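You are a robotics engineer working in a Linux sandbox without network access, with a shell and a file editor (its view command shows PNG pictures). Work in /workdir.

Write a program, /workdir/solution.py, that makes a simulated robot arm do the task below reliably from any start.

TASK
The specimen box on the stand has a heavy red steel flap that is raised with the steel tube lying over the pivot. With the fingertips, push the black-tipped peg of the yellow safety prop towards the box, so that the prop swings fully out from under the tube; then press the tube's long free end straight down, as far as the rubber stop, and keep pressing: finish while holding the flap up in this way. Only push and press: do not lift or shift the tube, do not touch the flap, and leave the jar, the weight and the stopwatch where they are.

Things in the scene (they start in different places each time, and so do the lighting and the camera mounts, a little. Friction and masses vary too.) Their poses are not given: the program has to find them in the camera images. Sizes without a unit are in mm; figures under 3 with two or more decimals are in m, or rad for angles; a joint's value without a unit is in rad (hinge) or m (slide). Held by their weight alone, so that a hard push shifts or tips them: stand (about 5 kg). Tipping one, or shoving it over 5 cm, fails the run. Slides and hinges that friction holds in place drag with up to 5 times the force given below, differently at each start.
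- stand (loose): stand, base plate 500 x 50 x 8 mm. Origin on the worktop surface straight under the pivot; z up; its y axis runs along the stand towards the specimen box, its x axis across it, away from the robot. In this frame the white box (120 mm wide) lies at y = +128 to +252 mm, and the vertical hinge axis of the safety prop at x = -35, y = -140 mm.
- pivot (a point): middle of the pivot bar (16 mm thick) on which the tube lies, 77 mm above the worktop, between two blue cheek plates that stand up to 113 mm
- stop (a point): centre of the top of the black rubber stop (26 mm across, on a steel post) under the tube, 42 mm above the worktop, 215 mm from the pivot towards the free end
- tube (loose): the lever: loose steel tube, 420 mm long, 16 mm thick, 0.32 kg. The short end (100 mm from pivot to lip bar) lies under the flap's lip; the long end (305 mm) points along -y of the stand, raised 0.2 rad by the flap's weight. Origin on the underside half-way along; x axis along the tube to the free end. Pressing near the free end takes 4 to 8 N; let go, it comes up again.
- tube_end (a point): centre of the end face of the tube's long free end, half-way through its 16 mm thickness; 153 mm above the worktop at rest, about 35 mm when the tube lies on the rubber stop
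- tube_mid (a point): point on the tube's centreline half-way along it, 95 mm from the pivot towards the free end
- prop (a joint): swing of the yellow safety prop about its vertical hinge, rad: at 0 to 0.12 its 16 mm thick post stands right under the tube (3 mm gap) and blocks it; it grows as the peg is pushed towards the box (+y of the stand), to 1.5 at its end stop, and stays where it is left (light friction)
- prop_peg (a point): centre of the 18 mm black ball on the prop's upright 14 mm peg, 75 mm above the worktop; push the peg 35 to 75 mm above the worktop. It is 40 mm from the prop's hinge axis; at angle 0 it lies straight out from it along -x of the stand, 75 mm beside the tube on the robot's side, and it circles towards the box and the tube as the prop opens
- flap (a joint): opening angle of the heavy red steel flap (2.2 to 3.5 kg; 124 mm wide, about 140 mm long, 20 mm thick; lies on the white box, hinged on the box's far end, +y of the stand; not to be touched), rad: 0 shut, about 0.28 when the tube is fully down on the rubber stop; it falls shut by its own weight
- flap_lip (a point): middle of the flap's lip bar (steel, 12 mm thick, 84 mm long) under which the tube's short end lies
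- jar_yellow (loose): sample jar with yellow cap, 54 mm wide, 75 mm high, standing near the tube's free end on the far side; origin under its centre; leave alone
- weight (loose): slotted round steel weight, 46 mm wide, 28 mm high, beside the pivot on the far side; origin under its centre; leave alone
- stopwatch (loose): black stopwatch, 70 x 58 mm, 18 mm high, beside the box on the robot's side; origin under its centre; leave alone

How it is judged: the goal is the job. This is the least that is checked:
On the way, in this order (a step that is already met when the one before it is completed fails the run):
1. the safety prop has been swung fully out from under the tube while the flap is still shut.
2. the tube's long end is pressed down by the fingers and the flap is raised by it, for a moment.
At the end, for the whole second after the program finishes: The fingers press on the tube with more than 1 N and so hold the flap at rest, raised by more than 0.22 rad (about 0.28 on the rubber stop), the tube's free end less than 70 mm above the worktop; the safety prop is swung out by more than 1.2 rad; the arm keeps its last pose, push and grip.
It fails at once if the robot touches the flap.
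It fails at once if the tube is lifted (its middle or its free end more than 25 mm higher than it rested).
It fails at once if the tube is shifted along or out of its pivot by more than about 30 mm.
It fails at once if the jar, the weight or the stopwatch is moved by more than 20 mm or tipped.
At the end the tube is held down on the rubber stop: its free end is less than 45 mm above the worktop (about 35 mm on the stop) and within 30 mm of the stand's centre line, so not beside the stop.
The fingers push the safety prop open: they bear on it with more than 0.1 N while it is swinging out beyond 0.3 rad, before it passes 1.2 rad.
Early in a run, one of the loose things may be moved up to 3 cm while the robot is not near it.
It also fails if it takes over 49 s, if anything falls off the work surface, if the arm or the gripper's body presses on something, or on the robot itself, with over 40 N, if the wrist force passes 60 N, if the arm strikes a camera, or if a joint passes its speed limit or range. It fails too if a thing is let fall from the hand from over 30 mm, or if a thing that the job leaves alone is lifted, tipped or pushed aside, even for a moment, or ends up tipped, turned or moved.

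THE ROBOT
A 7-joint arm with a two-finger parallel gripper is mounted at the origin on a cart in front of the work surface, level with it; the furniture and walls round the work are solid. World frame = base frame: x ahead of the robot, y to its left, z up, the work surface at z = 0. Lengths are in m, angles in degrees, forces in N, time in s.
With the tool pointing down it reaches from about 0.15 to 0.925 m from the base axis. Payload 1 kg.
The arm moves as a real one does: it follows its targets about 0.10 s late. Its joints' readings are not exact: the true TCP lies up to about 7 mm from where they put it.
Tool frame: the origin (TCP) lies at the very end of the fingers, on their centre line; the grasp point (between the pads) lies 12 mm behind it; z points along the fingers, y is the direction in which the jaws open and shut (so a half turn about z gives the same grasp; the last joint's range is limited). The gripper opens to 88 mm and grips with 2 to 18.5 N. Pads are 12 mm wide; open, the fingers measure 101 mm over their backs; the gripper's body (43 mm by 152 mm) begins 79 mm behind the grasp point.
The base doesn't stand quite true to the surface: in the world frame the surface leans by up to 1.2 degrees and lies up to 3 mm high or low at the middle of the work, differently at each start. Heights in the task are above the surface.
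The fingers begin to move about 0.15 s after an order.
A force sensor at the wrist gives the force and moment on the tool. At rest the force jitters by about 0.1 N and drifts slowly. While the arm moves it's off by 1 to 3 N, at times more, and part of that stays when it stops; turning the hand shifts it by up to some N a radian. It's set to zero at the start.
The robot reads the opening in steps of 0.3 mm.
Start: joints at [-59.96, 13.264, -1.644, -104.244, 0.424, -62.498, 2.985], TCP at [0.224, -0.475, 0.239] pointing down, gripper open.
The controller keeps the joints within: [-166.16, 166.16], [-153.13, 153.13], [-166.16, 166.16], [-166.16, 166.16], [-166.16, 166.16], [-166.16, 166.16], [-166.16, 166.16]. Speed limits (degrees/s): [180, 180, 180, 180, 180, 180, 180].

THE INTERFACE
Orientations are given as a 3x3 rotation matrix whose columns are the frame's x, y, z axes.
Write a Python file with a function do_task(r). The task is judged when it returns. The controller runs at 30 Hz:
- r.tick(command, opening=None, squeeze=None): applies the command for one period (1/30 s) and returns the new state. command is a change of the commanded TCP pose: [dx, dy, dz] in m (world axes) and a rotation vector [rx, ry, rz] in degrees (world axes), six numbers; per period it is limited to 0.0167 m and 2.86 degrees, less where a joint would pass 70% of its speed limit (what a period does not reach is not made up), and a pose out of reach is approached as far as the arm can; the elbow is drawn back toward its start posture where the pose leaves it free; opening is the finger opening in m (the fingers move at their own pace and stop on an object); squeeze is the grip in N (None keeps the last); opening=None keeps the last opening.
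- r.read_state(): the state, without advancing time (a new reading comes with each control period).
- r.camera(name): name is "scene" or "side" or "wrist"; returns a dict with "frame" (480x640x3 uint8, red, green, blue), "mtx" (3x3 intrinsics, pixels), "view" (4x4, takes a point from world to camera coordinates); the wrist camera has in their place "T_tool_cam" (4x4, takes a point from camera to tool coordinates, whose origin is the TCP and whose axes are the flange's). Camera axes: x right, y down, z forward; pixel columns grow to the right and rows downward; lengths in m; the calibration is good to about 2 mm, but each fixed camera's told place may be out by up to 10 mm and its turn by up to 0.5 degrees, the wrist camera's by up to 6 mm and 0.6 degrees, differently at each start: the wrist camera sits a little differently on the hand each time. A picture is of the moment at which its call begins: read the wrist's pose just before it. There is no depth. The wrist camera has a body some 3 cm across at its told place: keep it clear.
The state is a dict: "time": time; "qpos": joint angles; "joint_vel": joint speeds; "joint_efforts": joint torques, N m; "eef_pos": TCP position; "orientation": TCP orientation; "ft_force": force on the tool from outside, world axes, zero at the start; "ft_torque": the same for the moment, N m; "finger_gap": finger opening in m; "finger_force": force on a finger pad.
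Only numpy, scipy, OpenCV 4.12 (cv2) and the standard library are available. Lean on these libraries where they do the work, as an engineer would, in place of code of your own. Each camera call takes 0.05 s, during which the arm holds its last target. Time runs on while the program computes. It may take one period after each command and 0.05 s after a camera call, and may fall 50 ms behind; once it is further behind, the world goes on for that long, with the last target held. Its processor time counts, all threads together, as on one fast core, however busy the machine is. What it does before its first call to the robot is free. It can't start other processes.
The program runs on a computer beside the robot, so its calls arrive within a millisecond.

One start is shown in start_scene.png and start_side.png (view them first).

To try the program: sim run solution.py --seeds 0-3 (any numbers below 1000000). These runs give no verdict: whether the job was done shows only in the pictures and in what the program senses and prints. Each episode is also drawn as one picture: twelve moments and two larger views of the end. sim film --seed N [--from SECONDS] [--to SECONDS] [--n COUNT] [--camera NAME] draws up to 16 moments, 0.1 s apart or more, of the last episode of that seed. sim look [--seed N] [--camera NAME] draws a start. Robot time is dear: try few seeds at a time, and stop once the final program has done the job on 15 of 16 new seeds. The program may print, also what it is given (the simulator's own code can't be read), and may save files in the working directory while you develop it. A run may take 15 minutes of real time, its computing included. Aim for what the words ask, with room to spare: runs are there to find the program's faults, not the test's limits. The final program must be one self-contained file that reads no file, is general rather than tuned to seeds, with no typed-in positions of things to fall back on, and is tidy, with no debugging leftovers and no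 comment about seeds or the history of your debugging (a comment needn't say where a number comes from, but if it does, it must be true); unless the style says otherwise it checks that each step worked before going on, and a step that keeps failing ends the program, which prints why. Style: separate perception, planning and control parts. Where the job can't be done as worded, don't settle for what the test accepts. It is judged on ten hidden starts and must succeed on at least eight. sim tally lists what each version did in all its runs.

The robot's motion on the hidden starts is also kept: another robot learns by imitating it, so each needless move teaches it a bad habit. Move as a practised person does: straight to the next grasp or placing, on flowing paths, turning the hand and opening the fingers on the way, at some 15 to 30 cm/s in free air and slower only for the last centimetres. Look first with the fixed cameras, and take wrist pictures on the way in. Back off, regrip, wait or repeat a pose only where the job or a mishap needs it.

View /workdir/start_scene.png

View /workdir/start_side.png

```bash
cd /workdir; ls -la; sim --help; nproc; python3 -c "import cv2,scipy;print(cv2.__version__,scipy.__version__)"
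```

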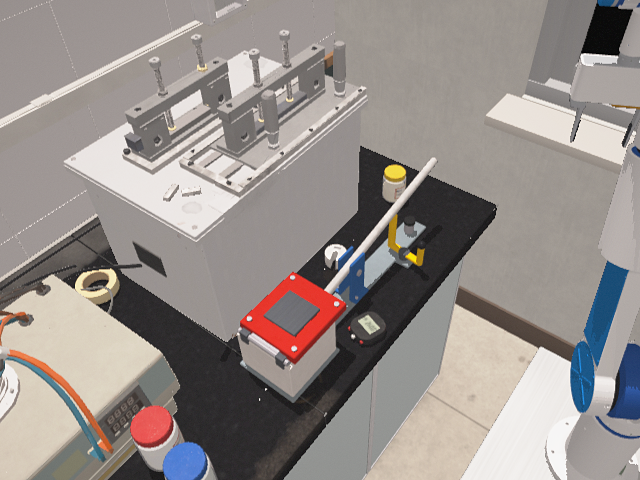

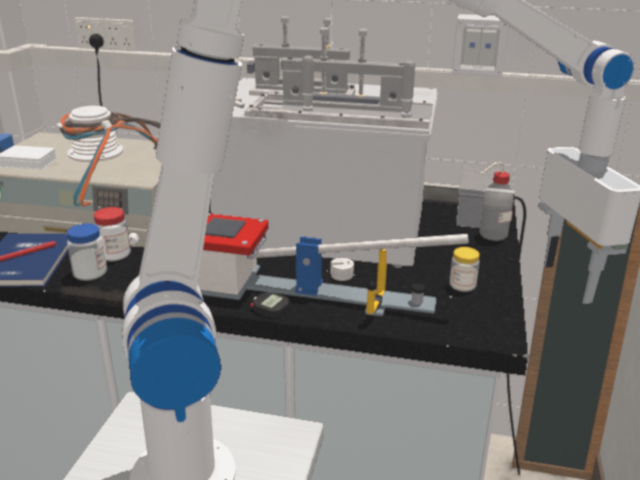

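```text
total 796
drwxr-xr-x  3 agent agent   4096 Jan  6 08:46 .
drwxr-xr-x 23 root  root    4096 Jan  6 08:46 ..
drwxr-xr-x  2 agent agent   4096 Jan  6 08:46 pics
-rw-r--r--  1 agent agent 462870 Jan  1  1970 start_scene.png
-rw-r--r--  1 agent agent 333033 Jan  1  1970 start_side.png
usage: sim [-h] {run,look,film,tally} ...

positional arguments:
  {run,look,film,tally}

options:
  -h, --help            show this help message and exit
4
4.12.0 1.16.1
```

```bash
cd /workdir; sim run --help; sim look --help; sim film --help; mkdir -p d; cat > grab.py <<'E'
import numpy as np, cv2, pickle, time, os, glob
def do_task(r):
    s=r.read_state()
    d={n:r.camera(n) for n in ("scene","side","wrist")}
    d['s']=s
    k=len(glob.glob('/workdir/d/g*.pkl'))
    pickle.dump(d,open(f'/workdir/d/g{k}.pkl','wb'))
    np.set_printoptions(precision=4,suppress=True)
    print(k,s)
    for n in ("scene","side","wrist"):
        print(n,{a:b for a,b in d[n].items() if a!='frame'})
E
sim run grab.py --seeds 0; ls d pics
```

```text
usage: sim run [-h] [--seeds SEEDS] [--film] program

positional arguments:
  program

options:
  -h, --help     show this help message and exit
  --seeds SEEDS
  --film
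usage: sim look [-h] [--seed SEED] [--camera CAMERA]

options:
  -h, --help       show this help message and exit
  --seed SEED
  --camera CAMERA
usage: sim film [-h] [--seed SEED] [--from START] [--to STOP] [--n N]
                [--camera CAMERA]

options:
  -h, --help       show this help message and exit
  --seed SEED
  --from START
  --to STOP
  --n N
  --camera CAMERA
seed 0: ran (1.65 s, 0.2 s of it while the program computed)
  peaks (forces smoothed over 0.04 s; joint_speed as a share of its limit): {'wrist_N': 0.01, 'joint_speed': 0.0}
  printed:
    0 {'time': 0.0, 'qpos': array([ -59.9598,   13.3015,   -1.6401, -104.2966,    0.4352,  -62.5125,
              2.9853]), 'joint_vel': array([-0.157 , -0.0653, -0.1236, -0.0119,  0.082 ,  0.229 ,  0.0093]), 'joint_efforts': array([ -0.0985, -10.7564,  -0.3675,   5.8753,  -0.226 ,   0.0324,
             0.0229]), 'eef_pos': array([ 0.2238, -0.4743,  0.2378]), 'orientation': array([[ 0.4267, -0.9044, -0.0007],
           [-0.9044, -0.4267,  0.0017],
           [-0.0018, -0.0001, -1.    ]]), 'ft_force': array([0., 0., 0.]), 'ft_torque': array([-0.0039, -0.0025, -0.0059]), 'finger_force': 0.0, 'finger_gap': 0.08819999999999999}
    scene {'mtx': array([[574.8511,   0.    , 329.5641],
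           [  0.    , 574.8511, 240.1673],
           [  0.    ,   0.    ,   1.    ]]), 'view': array([[-0.8201, -0.5718, -0.0238,  0.3935],
           [-0.4077,  0.6129, -0.6768,  0.3379],
           [ 0.4016, -0.5453, -0.7358,  0.94  ],
           [ 0.    ,  0.    ,  0.    ,  1.    ]])}
    side {'mtx': array([[660.3627,   0.    , 324.2447],
           [  0.    , 660.3627, 233.9478],
           [  0.    ,   0.    ,   1.    ]]), 'view': array([[ 0.1853, -0.9821, -0.0327, -0.1695],
           [-0.4444, -0.0541, -0.8942,  0.3354],
           [ 0.8765,  0.1803, -0.4465,  0.9061],
           [ 0.    ,  0.    ,  0.    ,  1.    ]])}
    wrist {'mtx': array([[459.2463,   0.    , 318.5761],
           [  0.    , 459.2463, 238.6205],
           [  0.    ,   0.    ,   1.    ]]), 'T_tool_cam': array([[-0.0008, -0.96  , -0.28  ,  0.0749],
           [ 1.    , -0.0008, -0.0003, -0.0202],
           [ 0.0001, -0.28  ,  0.96  , -0.1464],
           [ 0.    ,  0.    ,  0.    ,  1.    ]])}
1 run
d:
g0.pkl

pics:
```

```bash
cd /workdir; sim run grab.py --seeds 1-7 | grep -E "^seed"; ls d pics; cat > m.py <<'E'
import pickle,cv2,numpy as np
for n in ('scene','side'):
    ims=[pickle.load(open(f'd/g{k}.pkl','rb'))[n]['frame'][...,::-1] for k in range(8)]
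    cv2.imwrite(f'd/{n}.png',np.vstack([np.hstack(ims[:3]),np.hstack(ims[3:6]),np.hstack(ims[6:]+[pickle.load(open(f'd/g0.pkl','rb'))['wrist']['frame'][...,::-1]])]))
for k in range(8):
    d=pickle.load(open(f'd/g{k}.pkl','rb'))
    print([np.linalg.inv(d[n]['view'])[:3,3].round(3) for n in ('scene','side')], d['wrist']['T_tool_cam'][:3,3].round(4), d['wrist']['mtx'][0,0])
E
python3 m.py
```

View /workdir/d/scene.png

View /workdir/d/side.png

```text
seed 1: ran (1.62 s, 0.17 s of it while the program computed)
seed 2: ran (1.67 s, 0.23 s of it while the program computed)
seed 3: ran (1.58 s, 0.13 s of it while the program computed)
seed 4: ran (1.61 s, 0.16 s of it while the program computed)
seed 5: ran (1.58 s, 0.13 s of it while the program computed)
seed 6: ran (1.59 s, 0.14 s of it while the program computed)
seed 7: ran (1.45 s)
d:
g0.pkl
g1.pkl
g2.pkl
g3.pkl
g4.pkl
g5.pkl
g6.pkl
g7.pkl

pics:
[array([0.083, 0.53 , 0.93 ]), array([-0.614, -0.312,  0.699])] [ 0.0749 -0.0202 -0.1464] 459.2462509997089
[array([0.116, 0.561, 0.926]), array([-0.584, -0.299,  0.741])] [ 0.0749 -0.0202 -0.1464] 459.2462509997089
[array([0.069, 0.551, 0.921]), array([-0.628, -0.307,  0.688])] [ 0.0749 -0.0202 -0.1464] 459.2462509997089
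[array([0.105, 0.569, 0.95 ]), array([-0.599, -0.297,  0.74 ])] [ 0.0749 -0.0202 -0.1464] 459.2462509997089
[array([0.073, 0.531, 0.931]), array([-0.593, -0.312,  0.71 ])] [ 0.0749 -0.0202 -0.1464] 459.2462509997089
[array([0.092, 0.555, 0.93 ]), array([-0.587, -0.322,  0.706])] [ 0.0749 -0.0202 -0.1464] 459.2462509997089
[array([0.115, 0.569, 0.956]), array([-0.602, -0.308,  0.744])] [ 0.0749 -0.0202 -0.1464] 459.2462509997089
[array([0.059, 0.536, 0.921]), array([-0.62 , -0.332,  0.681])] [ 0.0749 -0.0202 -0.1464] 459.2462509997089
```

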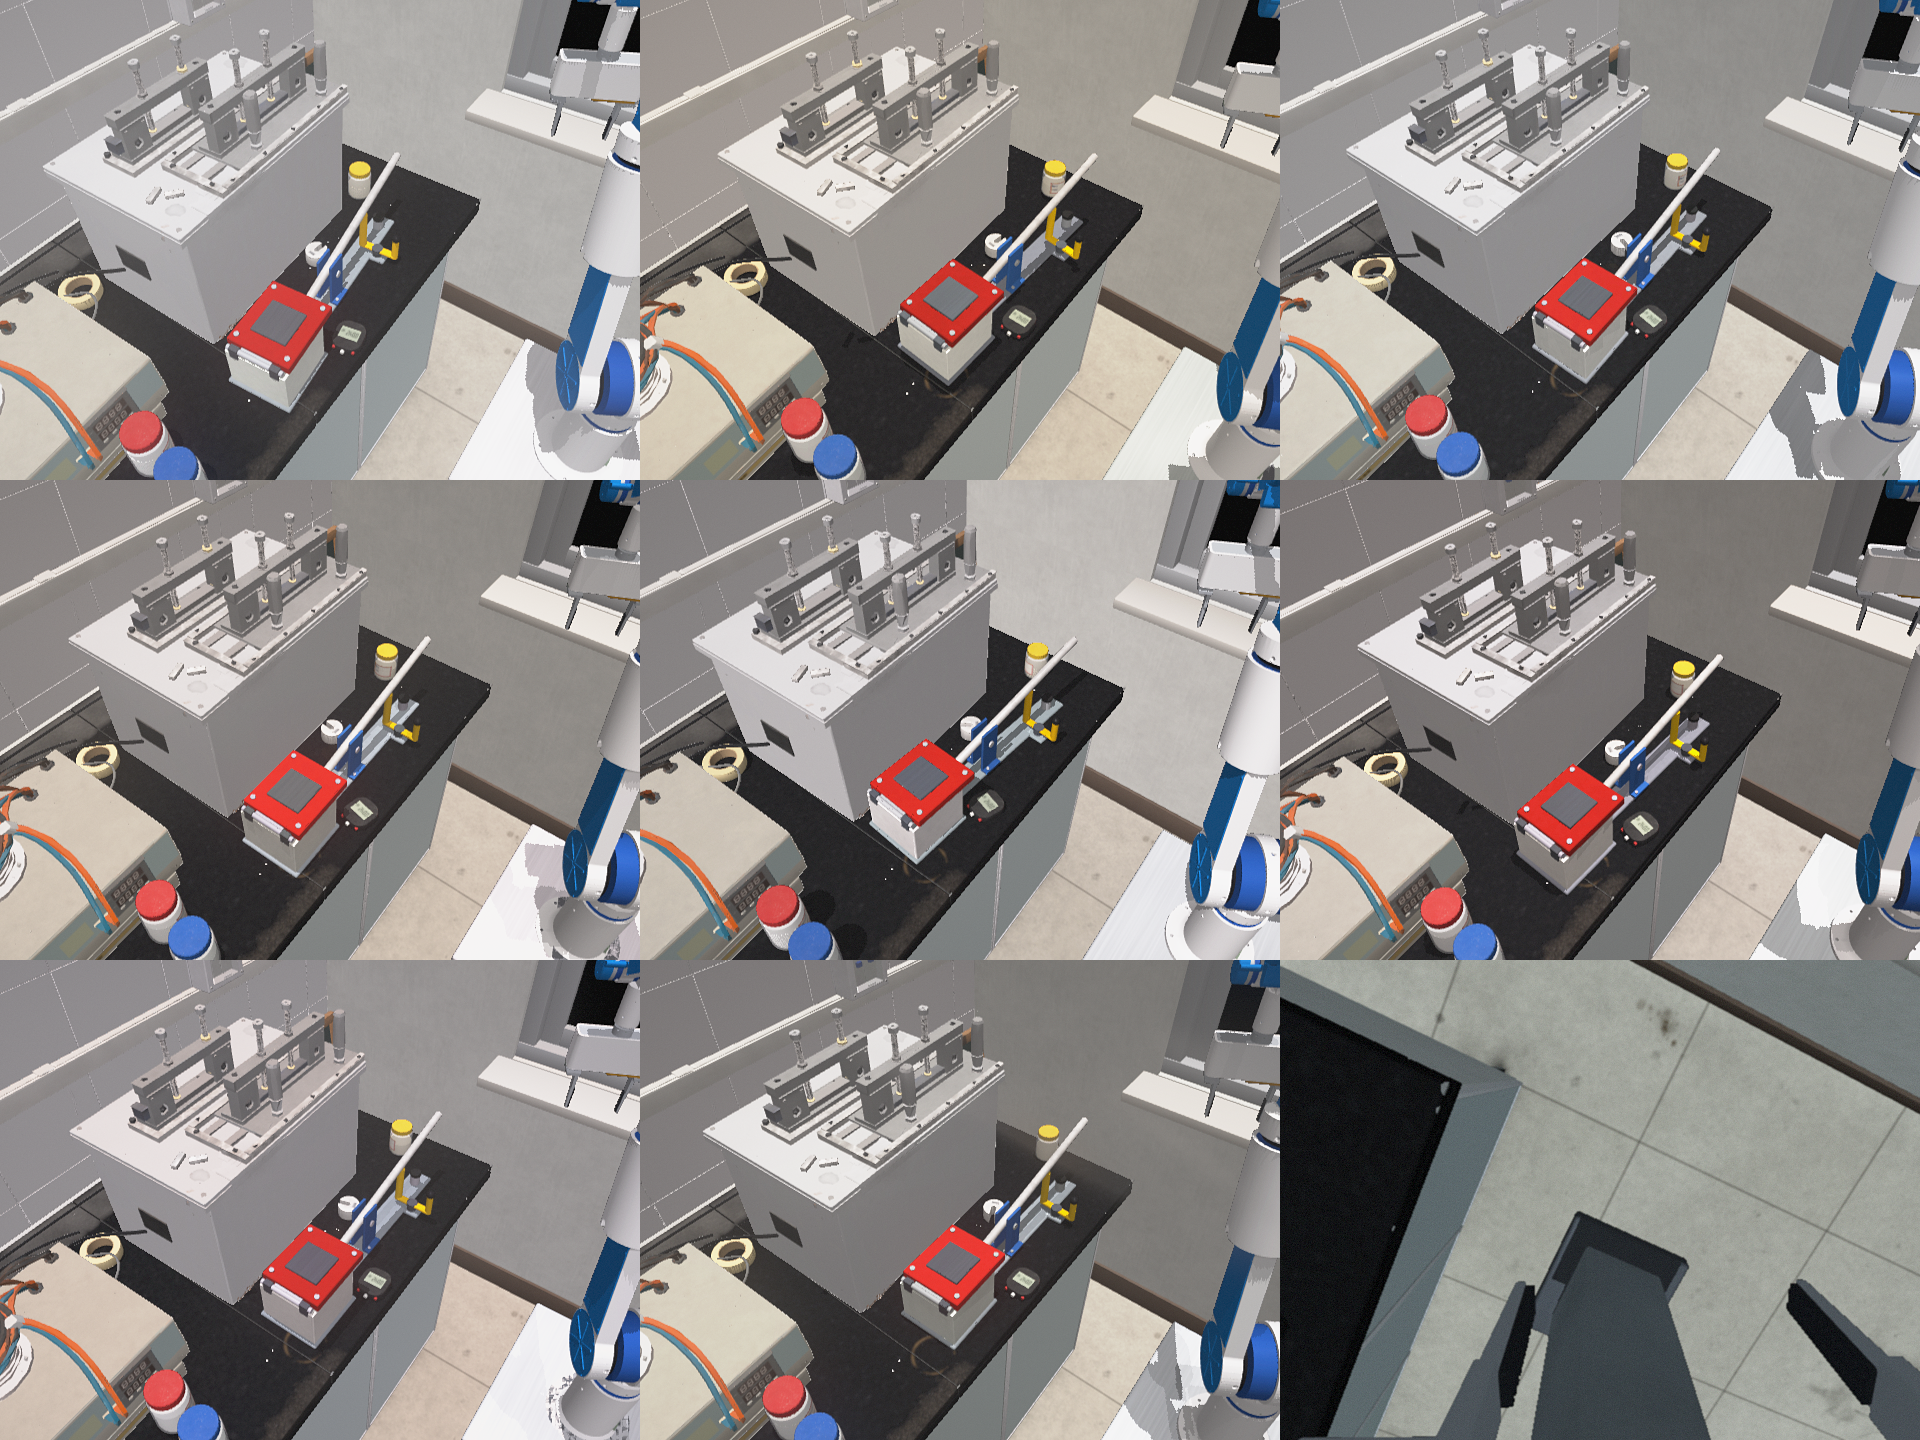

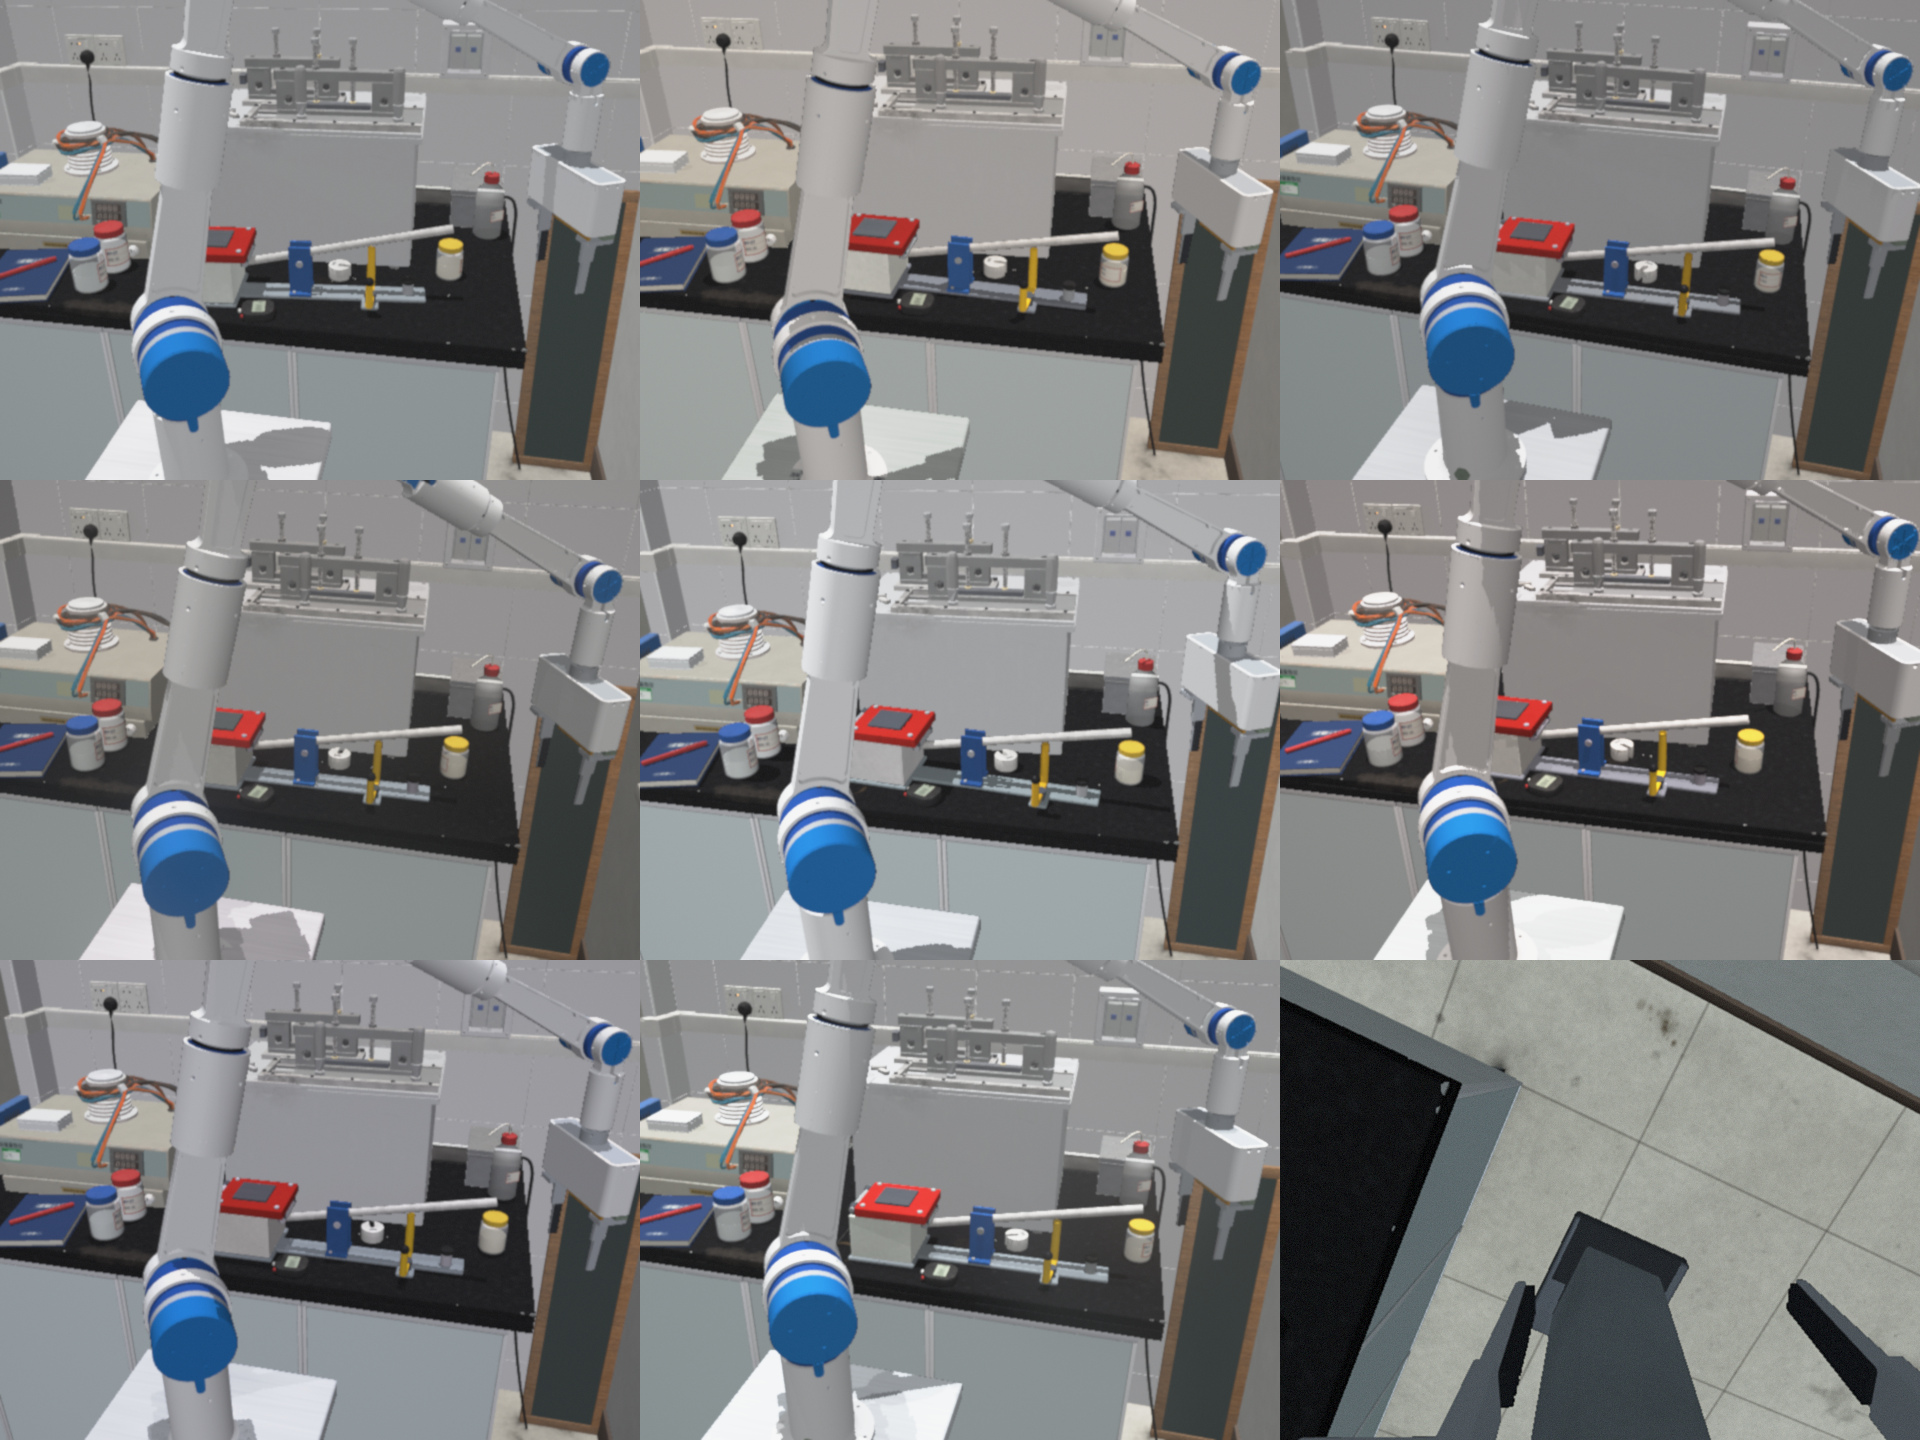

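```bash
cd /workdir; cat > m2.py <<'E'
import pickle,cv2,numpy as np
d=pickle.load(open('d/g1.pkl','rb'))
a=cv2.resize(d['scene']['frame'][140:400,240:500,::-1],None,fx=4,fy=4,interpolation=cv2.INTER_CUBIC)
b=cv2.resize(d['side']['frame'][140:400,240:500,::-1],None,fx=4,fy=4,interpolation=cv2.INTER_CUBIC)
cv2.imwrite('d/z.png',np.hstack([a,b]))
def tri(p,q):
    P=[d[n]['mtx']@d[n]['view'][:3] for n in ('scene','side')]
    X=cv2.triangulatePoints(P[0],P[1],np.array(p,float),np.array(q,float));return (X[:3]/X[3]).ravel().round(3)
print('end',tri((455,155),(478,236)))
print('jar',tri((415,165),(475,249)))
print('cheek',tri((374,247),(321,243)))
print('peg',tri((438,234),(387,288)))
E
python3 m2.py
```

View /workdir/d/z.png

```text
end [ 0.502 -0.38   0.142]
jar [ 0.596 -0.384  0.061]
cheek [ 0.506 -0.086  0.098]
peg [ 0.437 -0.225  0.057]
```

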